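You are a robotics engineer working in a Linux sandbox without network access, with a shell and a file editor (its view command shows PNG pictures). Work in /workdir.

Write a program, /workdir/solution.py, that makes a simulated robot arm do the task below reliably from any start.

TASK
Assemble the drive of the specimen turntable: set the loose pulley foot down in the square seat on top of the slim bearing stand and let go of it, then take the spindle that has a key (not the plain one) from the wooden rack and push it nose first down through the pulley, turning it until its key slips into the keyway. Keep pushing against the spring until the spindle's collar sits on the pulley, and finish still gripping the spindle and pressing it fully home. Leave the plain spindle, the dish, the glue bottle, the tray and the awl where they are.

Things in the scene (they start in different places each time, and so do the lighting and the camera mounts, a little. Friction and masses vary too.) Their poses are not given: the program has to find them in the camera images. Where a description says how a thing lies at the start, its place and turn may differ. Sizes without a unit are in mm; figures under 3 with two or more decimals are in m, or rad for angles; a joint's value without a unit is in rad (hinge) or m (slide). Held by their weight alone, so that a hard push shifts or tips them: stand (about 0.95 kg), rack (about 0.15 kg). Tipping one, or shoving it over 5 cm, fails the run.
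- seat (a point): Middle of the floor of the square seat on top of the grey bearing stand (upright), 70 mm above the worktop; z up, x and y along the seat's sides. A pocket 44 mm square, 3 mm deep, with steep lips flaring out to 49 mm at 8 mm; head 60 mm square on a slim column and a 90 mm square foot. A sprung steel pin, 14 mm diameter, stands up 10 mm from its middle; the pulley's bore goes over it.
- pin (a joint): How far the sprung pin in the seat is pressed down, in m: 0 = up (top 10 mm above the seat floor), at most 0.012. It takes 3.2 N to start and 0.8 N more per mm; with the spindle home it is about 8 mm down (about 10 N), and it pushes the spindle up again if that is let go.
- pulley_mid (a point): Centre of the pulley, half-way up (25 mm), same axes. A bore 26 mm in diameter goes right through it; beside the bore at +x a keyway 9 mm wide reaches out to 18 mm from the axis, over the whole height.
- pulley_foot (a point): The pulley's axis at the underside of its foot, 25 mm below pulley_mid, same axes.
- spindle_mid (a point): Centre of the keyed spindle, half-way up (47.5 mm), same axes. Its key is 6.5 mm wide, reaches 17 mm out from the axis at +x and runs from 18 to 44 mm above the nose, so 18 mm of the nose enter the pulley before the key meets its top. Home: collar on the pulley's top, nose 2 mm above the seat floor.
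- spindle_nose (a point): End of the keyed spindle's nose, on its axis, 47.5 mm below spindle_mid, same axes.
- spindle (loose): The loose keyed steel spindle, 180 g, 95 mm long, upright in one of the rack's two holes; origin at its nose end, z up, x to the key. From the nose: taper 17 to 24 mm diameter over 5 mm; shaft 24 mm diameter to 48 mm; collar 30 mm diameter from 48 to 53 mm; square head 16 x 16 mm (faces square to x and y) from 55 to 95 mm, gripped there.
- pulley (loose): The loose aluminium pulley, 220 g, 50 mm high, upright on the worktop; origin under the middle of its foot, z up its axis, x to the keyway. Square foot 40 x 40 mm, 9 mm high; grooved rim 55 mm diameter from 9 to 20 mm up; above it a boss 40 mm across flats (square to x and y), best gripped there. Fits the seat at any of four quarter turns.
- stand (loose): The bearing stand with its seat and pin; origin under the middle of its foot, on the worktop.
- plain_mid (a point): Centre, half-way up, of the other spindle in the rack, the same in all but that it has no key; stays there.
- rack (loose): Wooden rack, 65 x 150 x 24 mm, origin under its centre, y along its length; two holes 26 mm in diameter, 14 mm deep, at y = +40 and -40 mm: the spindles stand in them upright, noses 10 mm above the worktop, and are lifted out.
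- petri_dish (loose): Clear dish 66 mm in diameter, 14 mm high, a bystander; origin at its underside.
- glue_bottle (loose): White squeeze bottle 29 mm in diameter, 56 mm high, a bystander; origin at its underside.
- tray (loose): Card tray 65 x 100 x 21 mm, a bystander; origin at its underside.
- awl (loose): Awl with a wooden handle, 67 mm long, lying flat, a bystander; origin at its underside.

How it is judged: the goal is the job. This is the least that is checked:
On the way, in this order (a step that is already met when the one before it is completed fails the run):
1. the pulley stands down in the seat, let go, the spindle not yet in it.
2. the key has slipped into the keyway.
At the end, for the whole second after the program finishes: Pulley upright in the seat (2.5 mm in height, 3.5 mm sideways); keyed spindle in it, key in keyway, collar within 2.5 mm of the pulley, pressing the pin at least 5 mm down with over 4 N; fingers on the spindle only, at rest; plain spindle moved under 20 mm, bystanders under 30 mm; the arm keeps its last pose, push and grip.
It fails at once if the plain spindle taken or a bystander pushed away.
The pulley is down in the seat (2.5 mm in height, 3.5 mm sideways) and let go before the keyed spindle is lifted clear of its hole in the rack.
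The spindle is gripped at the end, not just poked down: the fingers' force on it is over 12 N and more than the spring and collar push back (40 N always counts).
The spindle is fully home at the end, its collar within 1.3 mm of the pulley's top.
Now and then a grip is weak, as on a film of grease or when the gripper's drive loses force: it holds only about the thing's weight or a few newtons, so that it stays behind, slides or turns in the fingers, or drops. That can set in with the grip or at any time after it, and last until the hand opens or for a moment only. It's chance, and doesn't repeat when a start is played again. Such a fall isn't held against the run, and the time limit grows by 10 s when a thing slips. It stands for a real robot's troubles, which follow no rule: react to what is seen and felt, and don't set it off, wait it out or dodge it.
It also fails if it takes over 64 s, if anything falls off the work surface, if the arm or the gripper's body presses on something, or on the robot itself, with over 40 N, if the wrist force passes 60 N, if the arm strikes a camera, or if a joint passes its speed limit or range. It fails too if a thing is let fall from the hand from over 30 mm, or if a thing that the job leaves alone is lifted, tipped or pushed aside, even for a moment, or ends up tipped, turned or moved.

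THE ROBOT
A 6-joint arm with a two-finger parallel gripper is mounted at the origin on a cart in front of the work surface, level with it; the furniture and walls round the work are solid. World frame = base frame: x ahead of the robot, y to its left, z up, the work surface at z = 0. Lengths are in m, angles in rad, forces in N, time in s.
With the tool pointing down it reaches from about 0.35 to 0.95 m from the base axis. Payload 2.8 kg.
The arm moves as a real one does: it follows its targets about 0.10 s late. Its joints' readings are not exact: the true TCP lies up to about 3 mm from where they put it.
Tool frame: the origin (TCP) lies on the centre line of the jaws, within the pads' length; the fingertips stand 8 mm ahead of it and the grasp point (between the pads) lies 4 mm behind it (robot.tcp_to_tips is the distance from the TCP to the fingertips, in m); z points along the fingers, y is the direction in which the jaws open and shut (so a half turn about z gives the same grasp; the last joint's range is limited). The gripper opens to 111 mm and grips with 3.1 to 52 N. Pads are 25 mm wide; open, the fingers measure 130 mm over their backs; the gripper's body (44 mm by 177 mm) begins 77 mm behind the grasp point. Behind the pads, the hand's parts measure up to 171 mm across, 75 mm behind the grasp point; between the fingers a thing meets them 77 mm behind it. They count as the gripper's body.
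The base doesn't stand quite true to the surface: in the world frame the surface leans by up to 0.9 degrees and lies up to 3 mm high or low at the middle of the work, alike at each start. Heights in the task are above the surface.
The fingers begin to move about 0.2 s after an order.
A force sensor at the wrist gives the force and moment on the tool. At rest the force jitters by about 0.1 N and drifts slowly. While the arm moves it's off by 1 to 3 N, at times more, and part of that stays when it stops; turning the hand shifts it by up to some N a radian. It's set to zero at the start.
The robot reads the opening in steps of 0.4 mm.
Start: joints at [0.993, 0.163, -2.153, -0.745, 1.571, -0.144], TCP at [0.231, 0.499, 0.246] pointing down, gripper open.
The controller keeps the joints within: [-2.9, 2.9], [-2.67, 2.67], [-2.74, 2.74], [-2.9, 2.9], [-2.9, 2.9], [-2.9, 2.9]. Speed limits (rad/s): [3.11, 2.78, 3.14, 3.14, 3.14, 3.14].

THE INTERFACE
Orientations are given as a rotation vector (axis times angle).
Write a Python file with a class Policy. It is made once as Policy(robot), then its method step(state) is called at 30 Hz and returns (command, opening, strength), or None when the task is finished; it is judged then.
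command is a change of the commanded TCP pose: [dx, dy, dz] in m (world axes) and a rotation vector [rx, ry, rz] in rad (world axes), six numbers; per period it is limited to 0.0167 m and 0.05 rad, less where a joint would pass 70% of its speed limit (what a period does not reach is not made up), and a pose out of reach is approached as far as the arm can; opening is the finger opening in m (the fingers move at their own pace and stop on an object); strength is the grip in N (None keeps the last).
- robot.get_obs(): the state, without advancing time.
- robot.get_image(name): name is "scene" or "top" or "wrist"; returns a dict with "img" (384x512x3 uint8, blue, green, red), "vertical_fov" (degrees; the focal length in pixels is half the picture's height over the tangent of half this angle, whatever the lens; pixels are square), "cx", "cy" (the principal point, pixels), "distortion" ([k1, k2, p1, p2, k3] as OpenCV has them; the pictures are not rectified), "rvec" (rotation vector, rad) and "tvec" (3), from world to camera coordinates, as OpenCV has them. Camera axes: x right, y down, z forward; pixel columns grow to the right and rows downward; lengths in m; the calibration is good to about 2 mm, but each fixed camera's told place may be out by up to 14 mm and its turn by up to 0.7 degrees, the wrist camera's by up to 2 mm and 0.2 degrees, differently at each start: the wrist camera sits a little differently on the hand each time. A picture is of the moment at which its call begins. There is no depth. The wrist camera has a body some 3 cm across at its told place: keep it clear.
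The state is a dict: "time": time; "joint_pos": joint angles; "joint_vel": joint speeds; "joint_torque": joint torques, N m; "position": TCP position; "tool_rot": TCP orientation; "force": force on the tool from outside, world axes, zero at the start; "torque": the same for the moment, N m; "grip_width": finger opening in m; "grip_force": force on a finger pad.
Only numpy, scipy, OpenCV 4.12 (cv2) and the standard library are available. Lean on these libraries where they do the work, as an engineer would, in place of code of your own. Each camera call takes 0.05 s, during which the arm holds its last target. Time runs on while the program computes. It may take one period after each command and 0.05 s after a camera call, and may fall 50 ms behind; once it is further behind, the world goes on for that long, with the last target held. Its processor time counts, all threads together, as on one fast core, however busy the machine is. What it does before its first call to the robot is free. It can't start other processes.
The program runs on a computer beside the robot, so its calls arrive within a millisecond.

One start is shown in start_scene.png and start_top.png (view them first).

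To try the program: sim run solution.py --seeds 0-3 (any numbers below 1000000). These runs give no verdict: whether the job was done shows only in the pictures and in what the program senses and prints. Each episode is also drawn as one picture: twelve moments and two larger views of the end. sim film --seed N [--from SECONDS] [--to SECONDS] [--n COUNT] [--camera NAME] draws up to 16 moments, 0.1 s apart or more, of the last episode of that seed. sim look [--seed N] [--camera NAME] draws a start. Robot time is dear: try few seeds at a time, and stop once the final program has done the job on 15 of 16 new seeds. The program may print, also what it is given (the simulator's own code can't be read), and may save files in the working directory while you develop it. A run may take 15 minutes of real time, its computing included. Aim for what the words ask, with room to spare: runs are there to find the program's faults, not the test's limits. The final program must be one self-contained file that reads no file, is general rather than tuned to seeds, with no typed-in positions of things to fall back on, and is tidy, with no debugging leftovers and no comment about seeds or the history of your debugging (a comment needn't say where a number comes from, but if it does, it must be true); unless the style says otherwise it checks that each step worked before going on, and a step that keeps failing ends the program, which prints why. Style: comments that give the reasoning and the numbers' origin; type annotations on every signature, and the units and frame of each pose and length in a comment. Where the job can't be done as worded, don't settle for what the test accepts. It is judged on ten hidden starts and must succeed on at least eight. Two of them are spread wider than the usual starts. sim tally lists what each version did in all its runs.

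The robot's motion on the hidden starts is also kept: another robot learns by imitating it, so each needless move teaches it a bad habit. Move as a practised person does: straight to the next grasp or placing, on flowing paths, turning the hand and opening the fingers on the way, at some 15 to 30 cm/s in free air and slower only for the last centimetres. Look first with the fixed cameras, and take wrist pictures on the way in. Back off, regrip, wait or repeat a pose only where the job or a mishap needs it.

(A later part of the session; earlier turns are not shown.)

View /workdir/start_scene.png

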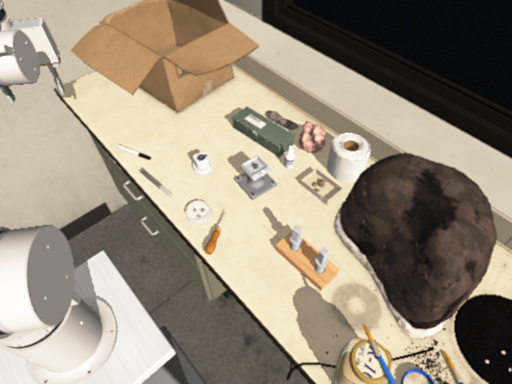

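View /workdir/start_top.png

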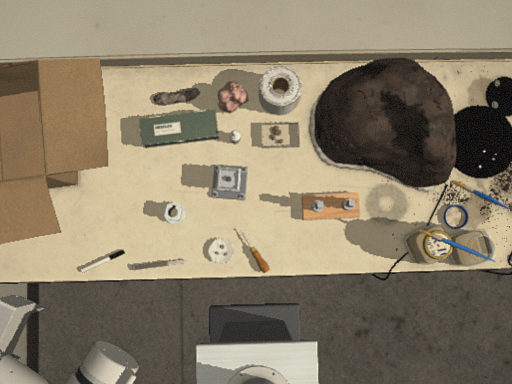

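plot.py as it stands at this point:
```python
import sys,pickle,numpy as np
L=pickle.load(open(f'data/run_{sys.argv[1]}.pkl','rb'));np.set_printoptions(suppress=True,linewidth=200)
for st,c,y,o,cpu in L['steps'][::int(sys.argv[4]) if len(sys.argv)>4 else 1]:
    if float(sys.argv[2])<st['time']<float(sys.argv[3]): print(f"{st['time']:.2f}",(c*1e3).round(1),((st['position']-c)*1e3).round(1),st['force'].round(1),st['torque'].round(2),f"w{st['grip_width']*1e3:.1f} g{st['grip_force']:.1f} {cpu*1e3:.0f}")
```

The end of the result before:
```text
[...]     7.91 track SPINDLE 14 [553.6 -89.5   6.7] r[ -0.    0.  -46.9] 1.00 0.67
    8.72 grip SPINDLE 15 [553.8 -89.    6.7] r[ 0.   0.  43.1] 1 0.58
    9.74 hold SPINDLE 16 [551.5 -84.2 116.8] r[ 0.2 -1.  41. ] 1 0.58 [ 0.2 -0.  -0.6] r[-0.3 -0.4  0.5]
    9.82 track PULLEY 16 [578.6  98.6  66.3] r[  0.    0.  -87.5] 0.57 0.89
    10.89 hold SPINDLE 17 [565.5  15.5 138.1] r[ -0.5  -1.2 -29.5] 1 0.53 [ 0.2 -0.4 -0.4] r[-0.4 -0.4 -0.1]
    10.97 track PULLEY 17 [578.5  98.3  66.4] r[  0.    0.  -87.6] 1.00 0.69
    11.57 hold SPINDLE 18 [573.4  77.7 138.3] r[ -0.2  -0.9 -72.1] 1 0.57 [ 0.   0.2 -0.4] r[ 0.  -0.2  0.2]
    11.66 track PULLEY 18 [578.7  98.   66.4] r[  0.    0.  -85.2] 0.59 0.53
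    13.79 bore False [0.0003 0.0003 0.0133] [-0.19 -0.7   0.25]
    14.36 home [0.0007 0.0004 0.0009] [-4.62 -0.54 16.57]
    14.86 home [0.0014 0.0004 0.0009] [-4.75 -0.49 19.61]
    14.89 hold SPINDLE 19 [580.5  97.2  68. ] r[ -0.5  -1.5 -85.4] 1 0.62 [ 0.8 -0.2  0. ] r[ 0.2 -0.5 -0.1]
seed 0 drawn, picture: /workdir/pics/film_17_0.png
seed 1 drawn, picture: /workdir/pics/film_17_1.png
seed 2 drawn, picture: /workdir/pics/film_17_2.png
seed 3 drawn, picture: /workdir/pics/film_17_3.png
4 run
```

View /workdir/pics/film_17_0.png

```bash
cd /workdir; python3 plot.py dfed 4.4 6.1; echo; python3 plot.py dfed 8.6 9.9; echo;  python3 plot.py dfed 12.9 18 2; sim tally
```

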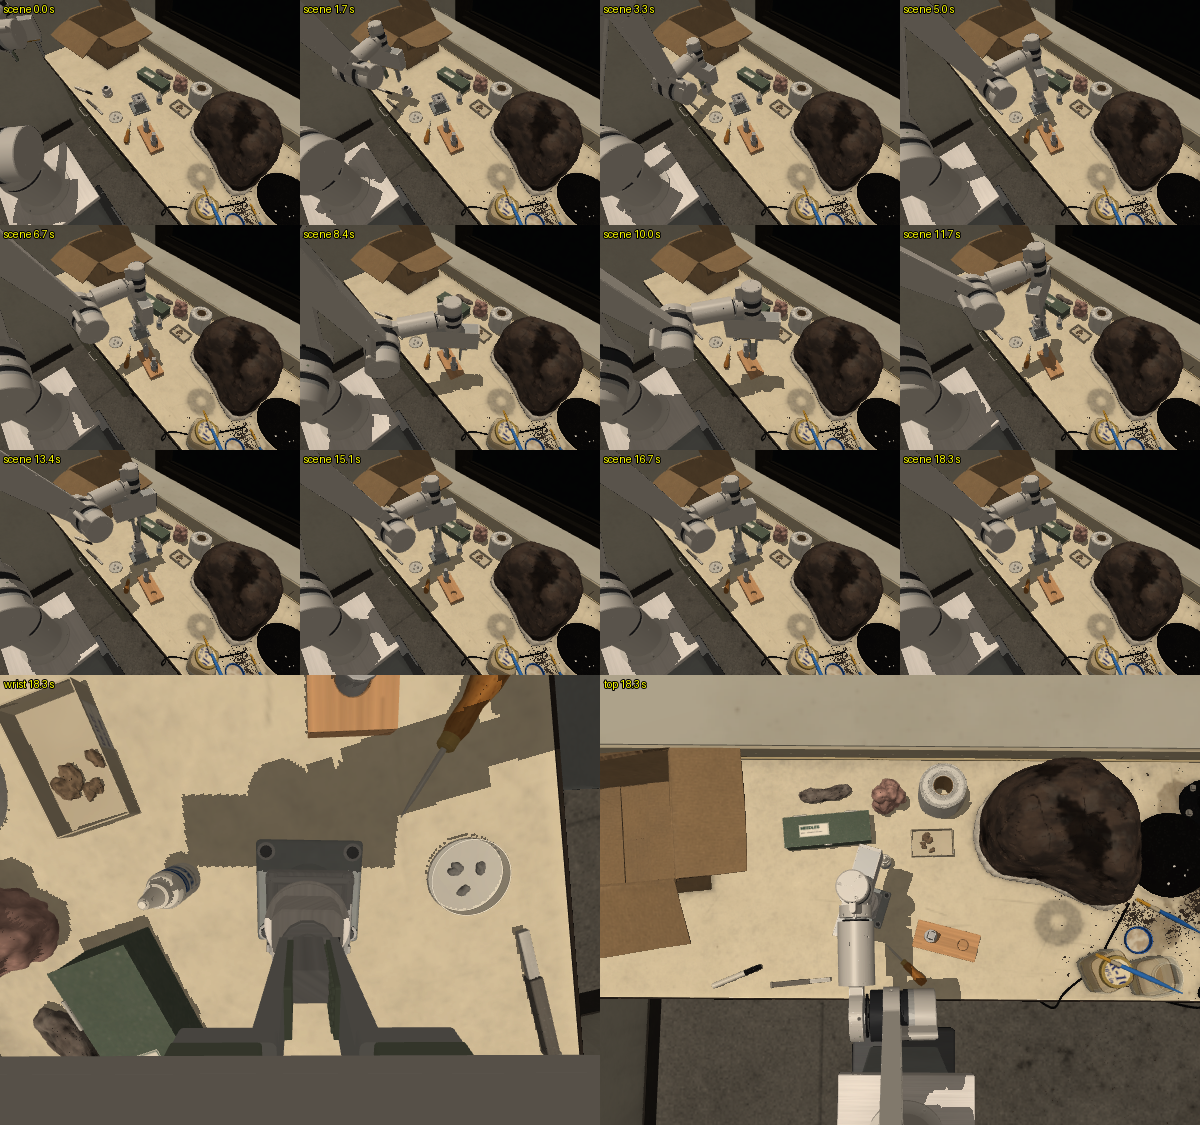

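```text
4.42 [541.9  94.8 126.3] [-3.3 15.1  6.9] [ 0.1 -0.8 -2.4] [-0.05 -0.01  0.  ] w39.7 g47.9 0
4.46 [542.3  93.5 126.1] [-2.  11.8  6.6] [ 1.2 -0.7 -2.6] [-0.08 -0.03 -0.01] w39.7 g47.9 0
4.49 [542.3  93.1 125.6] [-0.6  8.4  6.5] [ 0.8 -0.8 -2.6] [-0.1  -0.03 -0.02] w39.7 g47.9 1
4.53 [542.3  93.  124.7] [0.4 5.4 6.6] [ 1.  -0.8 -2.6] [-0.1  -0.04 -0.01] w39.7 g47.9 1
4.56 [542.2  92.8 123.4] [1.  3.3 6.9] [ 1.1 -0.8 -2.7] [-0.1  -0.04 -0.01] w39.7 g47.9 0
4.59 [542.2  92.8 121.7] [1.1 2.  7.4] [ 1.  -1.1 -2.5] [-0.09 -0.03 -0.01] w39.7 g47.9 0
4.62 [542.2  92.8 119.7] [0.8 1.3 8. ] [ 0.6 -1.1 -2.3] [-0.06 -0.01 -0.  ] w39.7 g47.9 0
4.66 [542.2  92.8 117.4] [0.3 1.  8.6] [ 0.6 -1.  -2.1] [-0.04 -0.01 -0.01] w39.7 g47.9 0
4.69 [542.2  92.8 115.5] [-0.1  1.   8.6] [-0.6 -0.8 -3. ] [-0.01  0.11 -0.  ] w39.7 g47.9 0
4.72 [542.2  92.8 113.8] [0.3 1.  8.8] [ 0.3 -0.5 -2.5] [-0.02  0.04 -0.  ] w39.7 g47.9 0
4.76 [542.2  92.8 112.5] [1.1 1.  8.6] [ 0.5 -0.8 -2. ] [-0.03 -0.03 -0.  ] w39.7 g47.9 1
4.79 [542.2  92.8 111.4] [1.6 1.  7.8] [ 0.4 -0.7 -2.3] [-0.01 -0.03 -0.01] w39.7 g47.9 1
4.83 [542.2  92.8 110.4] [1.9 1.  6.6] [ 0.5 -0.5 -2.8] [-0.01 -0.01  0.  ] w39.7 g47.9 0
4.86 [542.2  92.8 109.6] [2.  1.  5.2] [ 0.5 -0.8 -2.9] [-0.01 -0.01 -0.01] w39.7 g47.9 0
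4.89 [542.2  92.8 109. ] [2.  1.  4.1] [ 0.5 -0.5 -2.9] [-0.    0.01 -0.01] w39.7 g47.9 0
4.92 [542.2  92.8 108.3] [2.1 1.  3.3] [ 0.9 -0.4 -2.6] [ 0.   -0.05 -0.01] w39.7 g47.9 0
4.96 [542.2  92.8 107.6] [2.  1.  2.9] [ 0.6 -0.4 -2.7] [-0.01 -0.01 -0.02] w39.7 g47.9 0
4.99 [542.2  92.8 107. ] [1.7 1.  2.6] [ 0.6 -0.6 -2.7] [-0.01  0.01 -0.  ] w39.7 g47.9 0
5.03 [542.2  92.8 106.3] [1.4 1.  2.6] [ 0.3 -0.5 -2.8] [-0.01  0.   -0.  ] w39.7 g47.9 0
5.06 [542.2  92.8 105.7] [1.2 1.  2.9] [ 0.3 -0.6 -2.8] [-0.01  0.   -0.01] w39.7 g47.9 0
5.09 [542.2  92.8 105. ] [1.2 1.  3.2] [ 0.3 -0.5 -2.6] [-0.02  0.   -0.  ] w39.7 g47.9 1
5.12 [542.2  92.8 104.4] [1.2 1.  3.5] [-0.1 -0.6 -2.5] [-0.    0.01 -0.01] w39.7 g47.9 0
5.16 [542.2  92.8 103.8] [1.1 1.  3.7] [ 0.  -0.7 -2.6] [-0.01 -0.   -0.  ] w39.7 g47.9 0
5.19 [542.2  92.8 103.2] [1.1 1.  3.8] [ 0.3 -0.8 -2.3] [-0.01  0.   -0.01] w39.7 g47.9 2
5.22 [542.2  92.8 102.6] [1.  1.  3.7] [ 0.5 -0.7 -2.3] [-0.01 -0.01 -0.  ] w39.7 g47.9 1
5.26 [542.2  92.8 102. ] [0.9 1.  3.6] [ 0.4 -0.3 -2.3] [ 0.04  0.   -0.01] w39.7 g47.9 0
5.29 [542.2  92.8 101.4] [0.8 0.8 3.5] [ 0.4 -0.6 -2.4] [ 0.01  0.   -0.01] w39.7 g47.9 0
5.33 [542.2  92.8 100.7] [0.7 0.6 3.4] [ 0.5 -0.5 -2.8] [-0.    0.01 -0.  ] w39.7 g47.9 0
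5.36 [542.2  92.8 100.1] [0.6 0.4 3.2] [ 0.3 -0.4 -2.2] [-0.02 -0.    0.  ] w39.7 g47.9 0
5.39 [542.2  92.8  99.5] [0.6 0.3 3.1] [ 0.3 -0.4 -2.6] [-0.02  0.   -0.01] w39.7 g47.9 1
5.42 [542.2  92.8  98.9] [0.5 0.2 3.1] [ 0.3 -0.6 -2.5] [-0.01  0.01 -0.01] w39.7 g47.9 0
5.46 [542.2  92.8  98.3] [0.5 0.2 3. ] [ 0.2 -0.8 -2.4] [-0.02  0.   -0.01] w39.7 g47.9 1
5.49 [542.2  92.8  97.7] [0.4 0.2 2.9] [ 0.5 -0.7 -2.2] [-0.01  0.   -0.  ] w39.7 g47.9 0
5.53 [542.2  92.8  97.1] [0.4 0.2 2.9] [ 0.4 -0.7 -2.3] [-0.01 -0.   -0.01] w39.7 g47.9 0
5.56 [542.2  92.8  98.8] [0.6 0.1 0.7] [-2.2 -0.5  9.5] [-0.17  0.7  -0.02] w39.7 g47.9 2
5.59 [542.2  92.8  98.8] [1.1 0.1 0.7] [-2.3 -0.3 12.2] [-0.14  0.72 -0.04] w39.7 g47.9 0
5.62 [542.2  92.8  98.8] [1.4 0.  0.7] [-2.8 -0.2 17.2] [-0.2   0.96 -0.04] w39.7 g47.9 0
5.66 [542.2  92.8  98.8] [1.4 0.  0.7] [-2.4 -0.4 16.5] [-0.19  0.91 -0.02] w39.7 g47.9 0
5.69 [542.2  92.8  98.8] [1.4 0.  0.7] [-2.7 -0.4 16.5] [-0.18  0.91 -0.03] w39.7 g47.9 0
5.72 [542.2  92.8  98.8] [1.4 0.  0.7] [-2.6 -0.4 16.5] [-0.18  0.9  -0.02] w39.7 g47.9 0
5.76 [542.2  92.8  98.8] [1.4 0.  0.7] [-2.6 -0.4 16.4] [-0.18  0.92 -0.03] w39.7 g47.9 0
5.79 [542.2  92.8  98.8] [1.1 0.  0.4] [-1.1 -1.1 -2.1] [-0.05  0.14 -0.  ] w41.2 g0.0 0
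5.83 [542.2  92.8  99.4] [ 1.2  0.  -0.2] [ 0.3 -0.7 -0.3] [-0.02  0.   -0.01] w43.8 g0.0 0
5.86 [542.2  92.8 101.1] [ 1.2  0.  -1.8] [ 0.9 -0.4  0.7] [-0.01 -0.05 -0.01] w47.2 g0.0 0
5.89 [542.2  92.8 103.8] [ 1.2  0.  -4.6] [ 0.3 -0.6  0. ] [-0.02 -0.02 -0.  ] w51.0 g0.0 0
5.92 [542.2  92.8 107.3] [ 1.1  0.  -8.1] [ 0.9 -0.4  0.4] [-0.01 -0.03  0.  ] w55.2 g0.0 0
5.96 [542.2  92.8 111.3] [  0.4   0.  -12.5] [ 0.7 -0.3 -0.4] [-0.01 -0.02 -0.  ] w59.0 g0.0 0
5.99 [542.2  92.8 115.8] [ -0.8  -0.  -17. ] [ 0.8 -0.1 -0.9] [-0.01 -0.02 -0.01] w63.1 g0.0 0
6.03 [542.2  92.8 120.6] [ -2.   -0.1 -20.7] [ 0.4 -0.3 -0.9] [-0.01 -0.01 -0.01] w65.4 g0.0 0
6.06 [542.2  92.8 125.4] [ -2.9  -0.1 -22.9] [ 0.7 -0.4 -1.1] [-0.01 -0.02 -0.  ] w66.9 g0.0 0
6.09 [542.2  92.8 133.6] [ -3.6  -0.1 -27.4] [ 0.7 -0.3 -0.8] [-0.02 -0.02 -0.  ] w67.3 g0.0 1

8.61 [ 450.7 -132.6   82.3] [-0.6 -0.1 11.9] [ 0.1 -0.6 -0.6] [ 0.01 -0.01 -0.01] w42.0 g0.0 1
8.64 [ 450.7 -132.6   80.5] [-0.7 -0.1 10.2] [ 0.  -0.7 -0.3] [ 0. -0.  0.] w42.0 g0.0 0
8.68 [ 450.7 -132.7   79.3] [-0.9 -0.1  8.2] [ 0.2 -0.3 -0.6] [ 0.01 -0.01 -0.  ] w42.0 g0.0 0
8.71 [ 450.7 -132.7   78.7] [-1.  -0.2  6. ] [ 0.2 -0.5  0.1] [ 0.01 -0.01  0.  ] w42.0 g0.0 0
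8.74 [ 450.7 -132.7   78.6] [-1.1 -0.3  3.8] [ 0.4 -0.1 -0.2] [-0. -0.  0.] w42.0 g0.0 0
8.78 [ 450.7 -132.7   78.6] [-1.1 -0.4  2. ] [ 0.9 -0.1 -0.4] [ 0.   -0.    0.01] w42.0 g0.0 0
8.81 [ 450.7 -132.7   78.6] [-1.1 -0.4  0.8] [ 0.2  0.  -0.5] [ 0.   -0.01 -0.  ] w40.4 g0.0 0
8.84 [ 450.7 -132.7   78.6] [-1.1 -0.4  0. ] [ 0.   0.1 -0.4] [ 0.01 -0.   -0.  ] w37.8 g0.0 0
8.88 [ 450.7 -132.7   78.6] [-1.  -0.5 -0.1] [ 0.  -0.1 -0.6] [ 0.01 -0.    0.  ] w34.4 g0.0 0
8.91 [ 450.7 -132.7   78.6] [-0.7 -0.6  0.2] [ 0.2 -0.2  0.3] [ 0.   -0.01  0.01] w30.6 g0.0 0
8.94 [ 450.7 -132.7   78.6] [-0.5 -0.6  0.4] [ 0.2 -0.2  0.1] [-0.01 -0.01 -0.  ] w26.8 g0.0 0
8.97 [ 450.7 -132.7   78.6] [-0.3 -0.5  0.5] [ 0.2 -0.3  0.2] [ 0.01 -0.01 -0.  ] w22.7 g0.0 0
9.01 [ 450.7 -132.7   78.6] [-0.3 -0.5  0.6] [ 0.1 -0.   0.1] [-0.01  0.   -0.  ] w18.5 g0.0 0
9.04 [ 450.7 -132.7   78.6] [-0.2 -0.5  0.6] [-0.6 -0.7  0.1] [-0.01  0.21  0.  ] w15.9 g47.6 0
9.07 [ 450.7 -132.7   79.2] [-0.2 -0.5 -0. ] [ 0.1 -0.2 -1.7] [-0.01 -0.01 -0.  ] w15.9 g47.6 56
9.16 [ 450.7 -132.7   80.1] [-0.2 -0.5 -0.9] [ 0.1 -0.  -1.8] [-0.    0.01 -0.  ] w15.9 g47.6 0
9.19 [ 450.7 -132.7   81.2] [-0.2 -0.4 -2. ] [-0.1 -0.2 -1.8] [0.01 0.02 0.  ] w15.9 g47.6 1
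9.22 [ 450.7 -132.7   82.6] [-0.1 -0.3 -3.4] [-0.  -0.2 -1.9] [0.01 0.   0.01] w15.9 g47.6 0
9.26 [ 450.7 -132.7   84.2] [-0.1 -0.4 -4.8] [-0.2 -0.1 -2.4] [0.02 0.02 0.  ] w15.9 g47.6 0
9.29 [ 450.7 -132.7   85.9] [ 0.2 -0.5 -5.7] [ 0.3 -0.2 -2.1] [0.01 0.02 0.  ] w15.9 g47.6 0
9.32 [ 450.7 -132.7   87.7] [ 0.2 -0.5 -6.6] [ 0.4 -0.1 -2. ] [-0.01 -0.02  0.  ] w15.9 g47.6 0
9.36 [ 450.7 -132.7   89.5] [-0.1 -0.3 -7.5] [ 0.1  0.3 -2.5] [ 0.    0.01 -0.  ] w15.9 g47.6 1
9.39 [ 450.7 -132.7   91.6] [-0.4 -0.2 -8.2] [-0.4  0.1 -2.4] [0.01 0.02 0.  ] w15.9 g47.6 0
9.43 [ 450.7 -132.7   94.7] [-0.5 -0.1 -9.3] [ 0.1  0.1 -1.9] [ 0.01  0.02 -0.  ] w15.9 g47.6 0
9.46 [ 450.7 -132.7   98.6] [ -0.6  -0.1 -11. ] [ 0.2 -0.2 -1.9] [-0.01 -0.   -0.01] w15.9 g47.6 0
9.49 [ 450.7 -132.7  103.2] [ -0.7  -0.1 -13.2] [ 0.  -0.1 -2. ] [-0.01 -0.03 -0.  ] w15.9 g47.6 0
9.53 [ 450.7 -132.7  108.3] [ -1.1   0.1 -15.9] [ 0.4 -0.  -2.4] [-0.01 -0.02 -0.  ] w15.9 g47.6 0
9.56 [ 450.7 -132.7  113.9] [ -1.7   0.4 -18.7] [ 0.6 -0.  -2.5] [-0.01 -0.02 -0.  ] w15.9 g47.6 0
9.59 [ 450.7 -132.7  119.7] [ -2.5   0.8 -21.3] [ 0.9 -0.3 -2.3] [-0.01 -0.03 -0.01] w15.9 g47.6 0
9.62 [ 450.7 -132.7  125.6] [ -3.5   1.3 -23.5] [ 1.  -0.  -2.2] [-0.01 -0.02 -0.01] w15.9 g47.6 0
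9.66 [ 450.7 -132.7  131.9] [ -4.5   1.8 -25.3] [-0.  -0.2 -2.7] [0.04 0.06 0.  ] w15.9 g47.6 0
9.69 [ 450.7 -132.7  138.4] [ -5.    2.1 -26.6] [ 0.   0.2 -2.8] [ 0.03  0.05 -0.  ] w15.9 g47.6 1
9.72 [ 450.7 -132.7  145.1] [ -5.    2.1 -27.4] [-0.3  0.1 -3. ] [ 0.    0.01 -0.  ] w15.9 g47.6 0
9.76 [ 450.7 -132.7  152. ] [ -4.8   2.  -27.8] [ 0.4 -0.1 -2.1] [-0.   -0.01  0.  ] w15.9 g47.6 1
9.79 [ 450.8 -132.6  158.9] [ -4.5   1.8 -28. ] [-0.2  0.3 -2.1] [-0.   -0.01 -0.  ] w15.9 g47.6 0
9.82 [ 450.8 -132.4  165.7] [ -4.4   1.5 -27.9] [ 0.6  0.1 -2.3] [-0.   -0.02 -0.01] w15.9 g47.6 1
9.86 [ 451.  -132.1  172.3] [ -4.4   1.  -27.6] [-0.4 -0.2 -2.2] [-0.   -0.01  0.01] w15.9 g47.6 0
9.89 [ 451.2 -131.5  178.7] [ -4.4   0.4 -26.9] [-0.6 -0.1 -2.3] [-0.01 -0.   -0.  ] w15.9 g47.6 0

12.91 [544.8  93.5 196.3] [-2.4 -1.5 10.1] [-0.5 -1.2 -1.9] [-0.02  0.05 -0.01] w15.9 g47.6 0
12.97 [544.8  93.5 193.3] [-0.  -0.8  9.9] [ 0.2 -1.2 -1.4] [-0.03  0.   -0.  ] w15.9 g47.6 0
13.04 [544.8  93.5 191.1] [ 1.8 -0.5  7.8] [ 0.2 -1.2 -1.7] [-0.04 -0.01 -0.01] w15.9 g47.6 1
13.11 [544.8  93.5 189.3] [ 2.1 -0.2  5.4] [ 0.2 -0.7 -2.1] [-0.02 -0.02 -0.01] w15.9 g47.6 0
13.18 [544.8  93.5 187.4] [1.3 0.  4. ] [-0.2 -1.  -2.1] [-0.03  0.03 -0.01] w15.9 g47.6 0
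13.24 [544.8  93.5 185.5] [1.  0.2 4. ] [-0.2 -1.  -2. ] [-0.03  0.03 -0.01] w15.9 g47.6 1
13.31 [544.8  93.5 183.7] [0.9 0.3 4.6] [-0.1 -1.1 -1.8] [-0.03  0.02 -0.01] w15.9 g47.6 0
13.38 [544.8  93.5 181.8] [0.9 0.4 4.9] [-0.1 -0.9 -1.8] [-0.03  0.02 -0.01] w15.9 g47.6 0
13.44 [544.8  93.5 180. ] [0.7 0.4 4.8] [-0.5 -0.7 -1.6] [-0.02  0.02 -0.01] w15.9 g47.6 0
13.51 [544.8  93.5 178.2] [0.6 0.4 4.5] [-0.4 -0.8 -1.8] [-0.03  0.05 -0.02] w15.9 g47.6 0
13.57 [544.8  93.5 176.3] [0.4 0.4 4.2] [-0.1 -1.1 -2. ] [-0.03  0.01 -0.01] w15.9 g47.6 1
13.64 [544.8  93.5 174.4] [0.4 0.4 4.1] [-0.3 -1.2 -2.1] [-0.04  0.02 -0.  ] w15.9 g47.6 0
13.71 [544.8  93.5 172.6] [0.3 0.4 4. ] [-0.3 -1.1 -1.8] [-0.02  0.01  0.  ] w15.9 g47.6 0
13.78 [544.8  93.5 170.8] [0.3 0.4 4. ] [-0.2 -1.1 -1.6] [-0.03  0.01 -0.01] w15.9 g47.6 0
13.84 [544.8  93.5 168.9] [0.3 0.4 3.9] [-0.3 -1.2 -1.8] [-0.02  0.02 -0.01] w15.9 g47.6 0
13.91 [544.8  93.5 167.1] [0.3 0.4 3.9] [-0.3 -1.1 -1.6] [-0.03  0.02 -0.  ] w15.9 g47.6 0
13.97 [544.8  93.5 165.4] [0.3 0.4 3.8] [-0.7 -1.  -1.2] [-0.03  0.01 -0.01] w15.9 g47.6 0
14.04 [544.8  93.5 163.5] [0.3 0.4 3.8] [-0.3 -0.7 -1.8] [-0.04  0.02 -0.01] w15.9 g47.6 0
14.11 [544.8  93.5 161.7] [0.2 0.4 3.8] [-0.2 -0.9 -1.6] [-0.03  0.02 -0.01] w15.9 g47.6 1
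14.18 [544.8  93.5 159.9] [0.3 0.4 3.9] [-0.3 -0.8 -1.7] [-0.02  0.01 -0.01] w15.9 g47.6 0
14.24 [544.8  93.5 158.1] [0.3 0.4 3.9] [-0.2 -1.  -1.7] [-0.04  0.02  0.  ] w15.9 g47.6 0
14.31 [544.8  93.5 156.2] [0.3 0.4 3.9] [-0.2 -0.9 -1.7] [-0.03  0.02 -0.01] w15.9 g47.6 0
14.38 [544.8  93.5 154.4] [0.2 0.4 3.9] [-0.2 -1.2 -1.6] [-0.04  0.02 -0.01] w15.9 g47.6 0
14.44 [544.8  93.5 152.6] [0.2 0.4 3.9] [-0.1 -1.  -2.1] [-0.03  0.01 -0.01] w15.9 g47.6 0
14.51 [544.8  93.5 150.8] [0.2 0.4 3.9] [-0.1 -0.9 -1.4] [-0.02  0.01 -0.01] w15.9 g47.6 0
14.57 [544.8  93.5 148.9] [0.2 0.4 3.9] [-0.2 -1.2 -1.7] [-0.03  0.01 -0.01] w15.9 g47.6 0
14.64 [544.8  93.5 147. ] [0.2 0.4 3.9] [-0.2 -1.2 -2. ] [-0.04  0.02 -0.01] w15.9 g47.6 0
14.71 [544.8  93.5 145.3] [0.3 0.4 3.8] [-0.6 -1.   0.7] [-0.02  0.09 -0.  ] w15.9 g47.6 1
14.78 [544.7  93.5 144. ] [0.6 0.4 3.7] [-1.1 -1.   2.8] [-0.01  0.32 -0.01] w15.9 g47.6 0
14.84 [544.6  93.6 142.8] [0.8 0.3 3.3] [-1.6 -0.9  3.6] [-0.01  0.38 -0.01] w15.9 g47.6 0
14.91 [544.4  93.6 141.7] [0.9 0.3 3. ] [-1.7 -1.   4.7] [-0.    0.37 -0.02] w15.9 g47.6 0
14.97 [544.3  93.6 140.7] [1.  0.3 2.9] [-1.5 -0.8  5.6] [-0.01  0.35 -0.  ] w15.9 g47.6 0
15.04 [544.1  93.6 139.8] [1.2 0.3 2.9] [-1.7 -0.9  6.3] [ 0.01  0.38 -0.01] w15.9 g47.6 0
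15.11 [544.   93.7 139.1] [1.3 0.2 2.9] [-1.5 -0.7  7. ] [-0.    0.41 -0.01] w15.9 g47.6 0
15.18 [543.6  93.7 138.5] [1.8 0.2 2.9] [-3.1 -0.7 12.9] [ 0.    0.79 -0.02] w15.9 g47.6 0
15.24 [543.6  93.7 138.5] [2.2 0.2 2.8] [-3.7 -0.9 16.8] [-0.04  1.07 -0.01] w15.9 g47.6 0
15.31 [543.6  93.7 138.6] [2.3 0.2 2.7] [-4.3 -1.  18.4] [-0.05  1.18 -0.02] w15.9 g47.6 0
15.38 [543.6  93.7 138.6] [2.3 0.2 2.6] [-4.  -1.1 18.1] [-0.06  1.12 -0.03] w15.9 g47.6 0
15.44 [543.6  93.7 138.7] [2.3 0.2 2.6] [-4.2 -1.1 18.2] [-0.05  1.13 -0.02] w15.9 g47.6 0
15.51 [543.6  93.7 138.8] [2.3 0.2 2.5] [-4.1 -1.2 18. ] [-0.05  1.13 -0.02] w15.9 g47.6 0
15.57 [543.6  93.7 138.8] [2.3 0.2 2.4] [-4.1 -1.1 18.4] [-0.05  1.12 -0.01] w15.9 g47.6 0
15.64 [543.6  93.7 138.9] [2.3 0.2 2.4] [-4.1 -1.2 18.1] [-0.05  1.13 -0.03] w15.9 g47.6 0
15.71 [543.6  93.7 138.9] [2.3 0.2 2.3] [-4.  -1.  18.2] [-0.05  1.12 -0.02] w15.9 g47.6 0
15.82 [543.6  93.7 138.9] [2.3 0.2 2.3] [-4.1 -1.1 18. ] [-0.05  1.13 -0.01] w15.9 g47.6 0
15.89 [543.6  93.7 138.9] [2.3 0.2 2.3] [-4.  -1.2 18.2] [-0.05  1.13 -0.01] w15.9 g47.6 0
15.96 [543.6  93.7 138.9] [2.3 0.2 2.3] [-4.1 -1.1 18.1] [-0.05  1.12 -0.02] w15.9 g47.6 0
16.02 [543.6  93.7 138.9] [2.3 0.2 2.3] [-3.9 -1.2 18.2] [-0.06  1.12 -0.02] w15.9 g47.6 0
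16.09 [543.6  93.7 138.9] [2.3 0.2 2.3] [-4.1 -1.1 18.2] [-0.05  1.13 -0.02] w15.9 g47.6 0
16.16 [543.6  93.7 138.9] [2.3 0.2 2.3] [-4.  -1.  18.1] [-0.06  1.12 -0.02] w15.9 g47.6 0
16.23 [543.6  93.7 138.9] [2.3 0.2 2.3] [-4.  -1.1 18. ] [-0.05  1.13 -0.02] w15.9 g47.6 0
16.29 [543.6  93.7 138.9] [2.3 0.2 2.3] [-4.1 -1.1 18.1] [-0.06  1.13 -0.02] w15.9 g47.6 0
16.36 [543.6  93.7 138.9] [2.3 0.2 2.3] [-3.9 -1.  18.2] [-0.04  1.13 -0.02] w15.9 g47.6 0
16.43 [543.6  93.7 138.9] [2.3 0.2 2.3] [-4.  -1.  18.2] [-0.05  1.14 -0.01] w15.9 g47.6 0
16.49 [543.6  93.7 138.9] [2.3 0.2 2.3] [-4.  -1.2 18.1] [-0.05  1.13 -0.02] w15.9 g47.6 0
16.56 [543.6  93.7 138.9] [2.3 0.2 2.3] [-4.1 -1.2 18.1] [-0.06  1.13 -0.02] w15.9 g47.6 0
16.62 [543.6  93.7 138.9] [2.3 0.2 2.3] [-4.  -1.1 18.1] [-0.05  1.12 -0.02] w15.9 g47.6 0
16.69 [543.6  93.7 138.9] [2.3 0.2 2.3] [-4.1 -0.9 18.1] [-0.05  1.13 -0.02] w15.9 g47.6 0
16.76 [543.6  93.7 138.9] [2.3 0.2 2.3] [-4.1 -1.  18.1] [-0.04  1.13 -0.02] w15.9 g47.6 0
16.82 [543.6  93.7 138.9] [2.3 0.2 2.3] [-4.  -1.2 18.2] [-0.05  1.14 -0.02] w15.9 g47.6 0
16.89 [543.6  93.7 138.9] [2.3 0.2 2.3] [-4.  -1.2 18. ] [-0.05  1.13 -0.03] w15.9 g47.6 0
16.96 [543.6  93.7 138.9] [2.3 0.2 2.3] [-4.1 -1.1 18.1] [-0.04  1.13 -0.02] w15.9 g47.6 0
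17.02 [543.6  93.7 138.9] [2.3 0.2 2.3] [-4.1 -1.2 18.1] [-0.05  1.12 -0.02] w15.9 g47.6 0
version 1, grab.py: 8 runs, on seeds 0-7; peak wrist force 0 N, highest fall 0 mm, largest shift of a thing to be left alone 0 mm
version 2, fly.py: 3 runs, on seeds 0,4,7; peak wrist force 1 N, highest fall 0 mm, largest shift of a thing to be left alone 0 mm
version 3, dev.py: 6 runs, on seeds 0-3; peak wrist force 19 N, highest fall 0 mm, largest shift of a thing to be left alone 1 mm
The program as it stands hasn't run.
```

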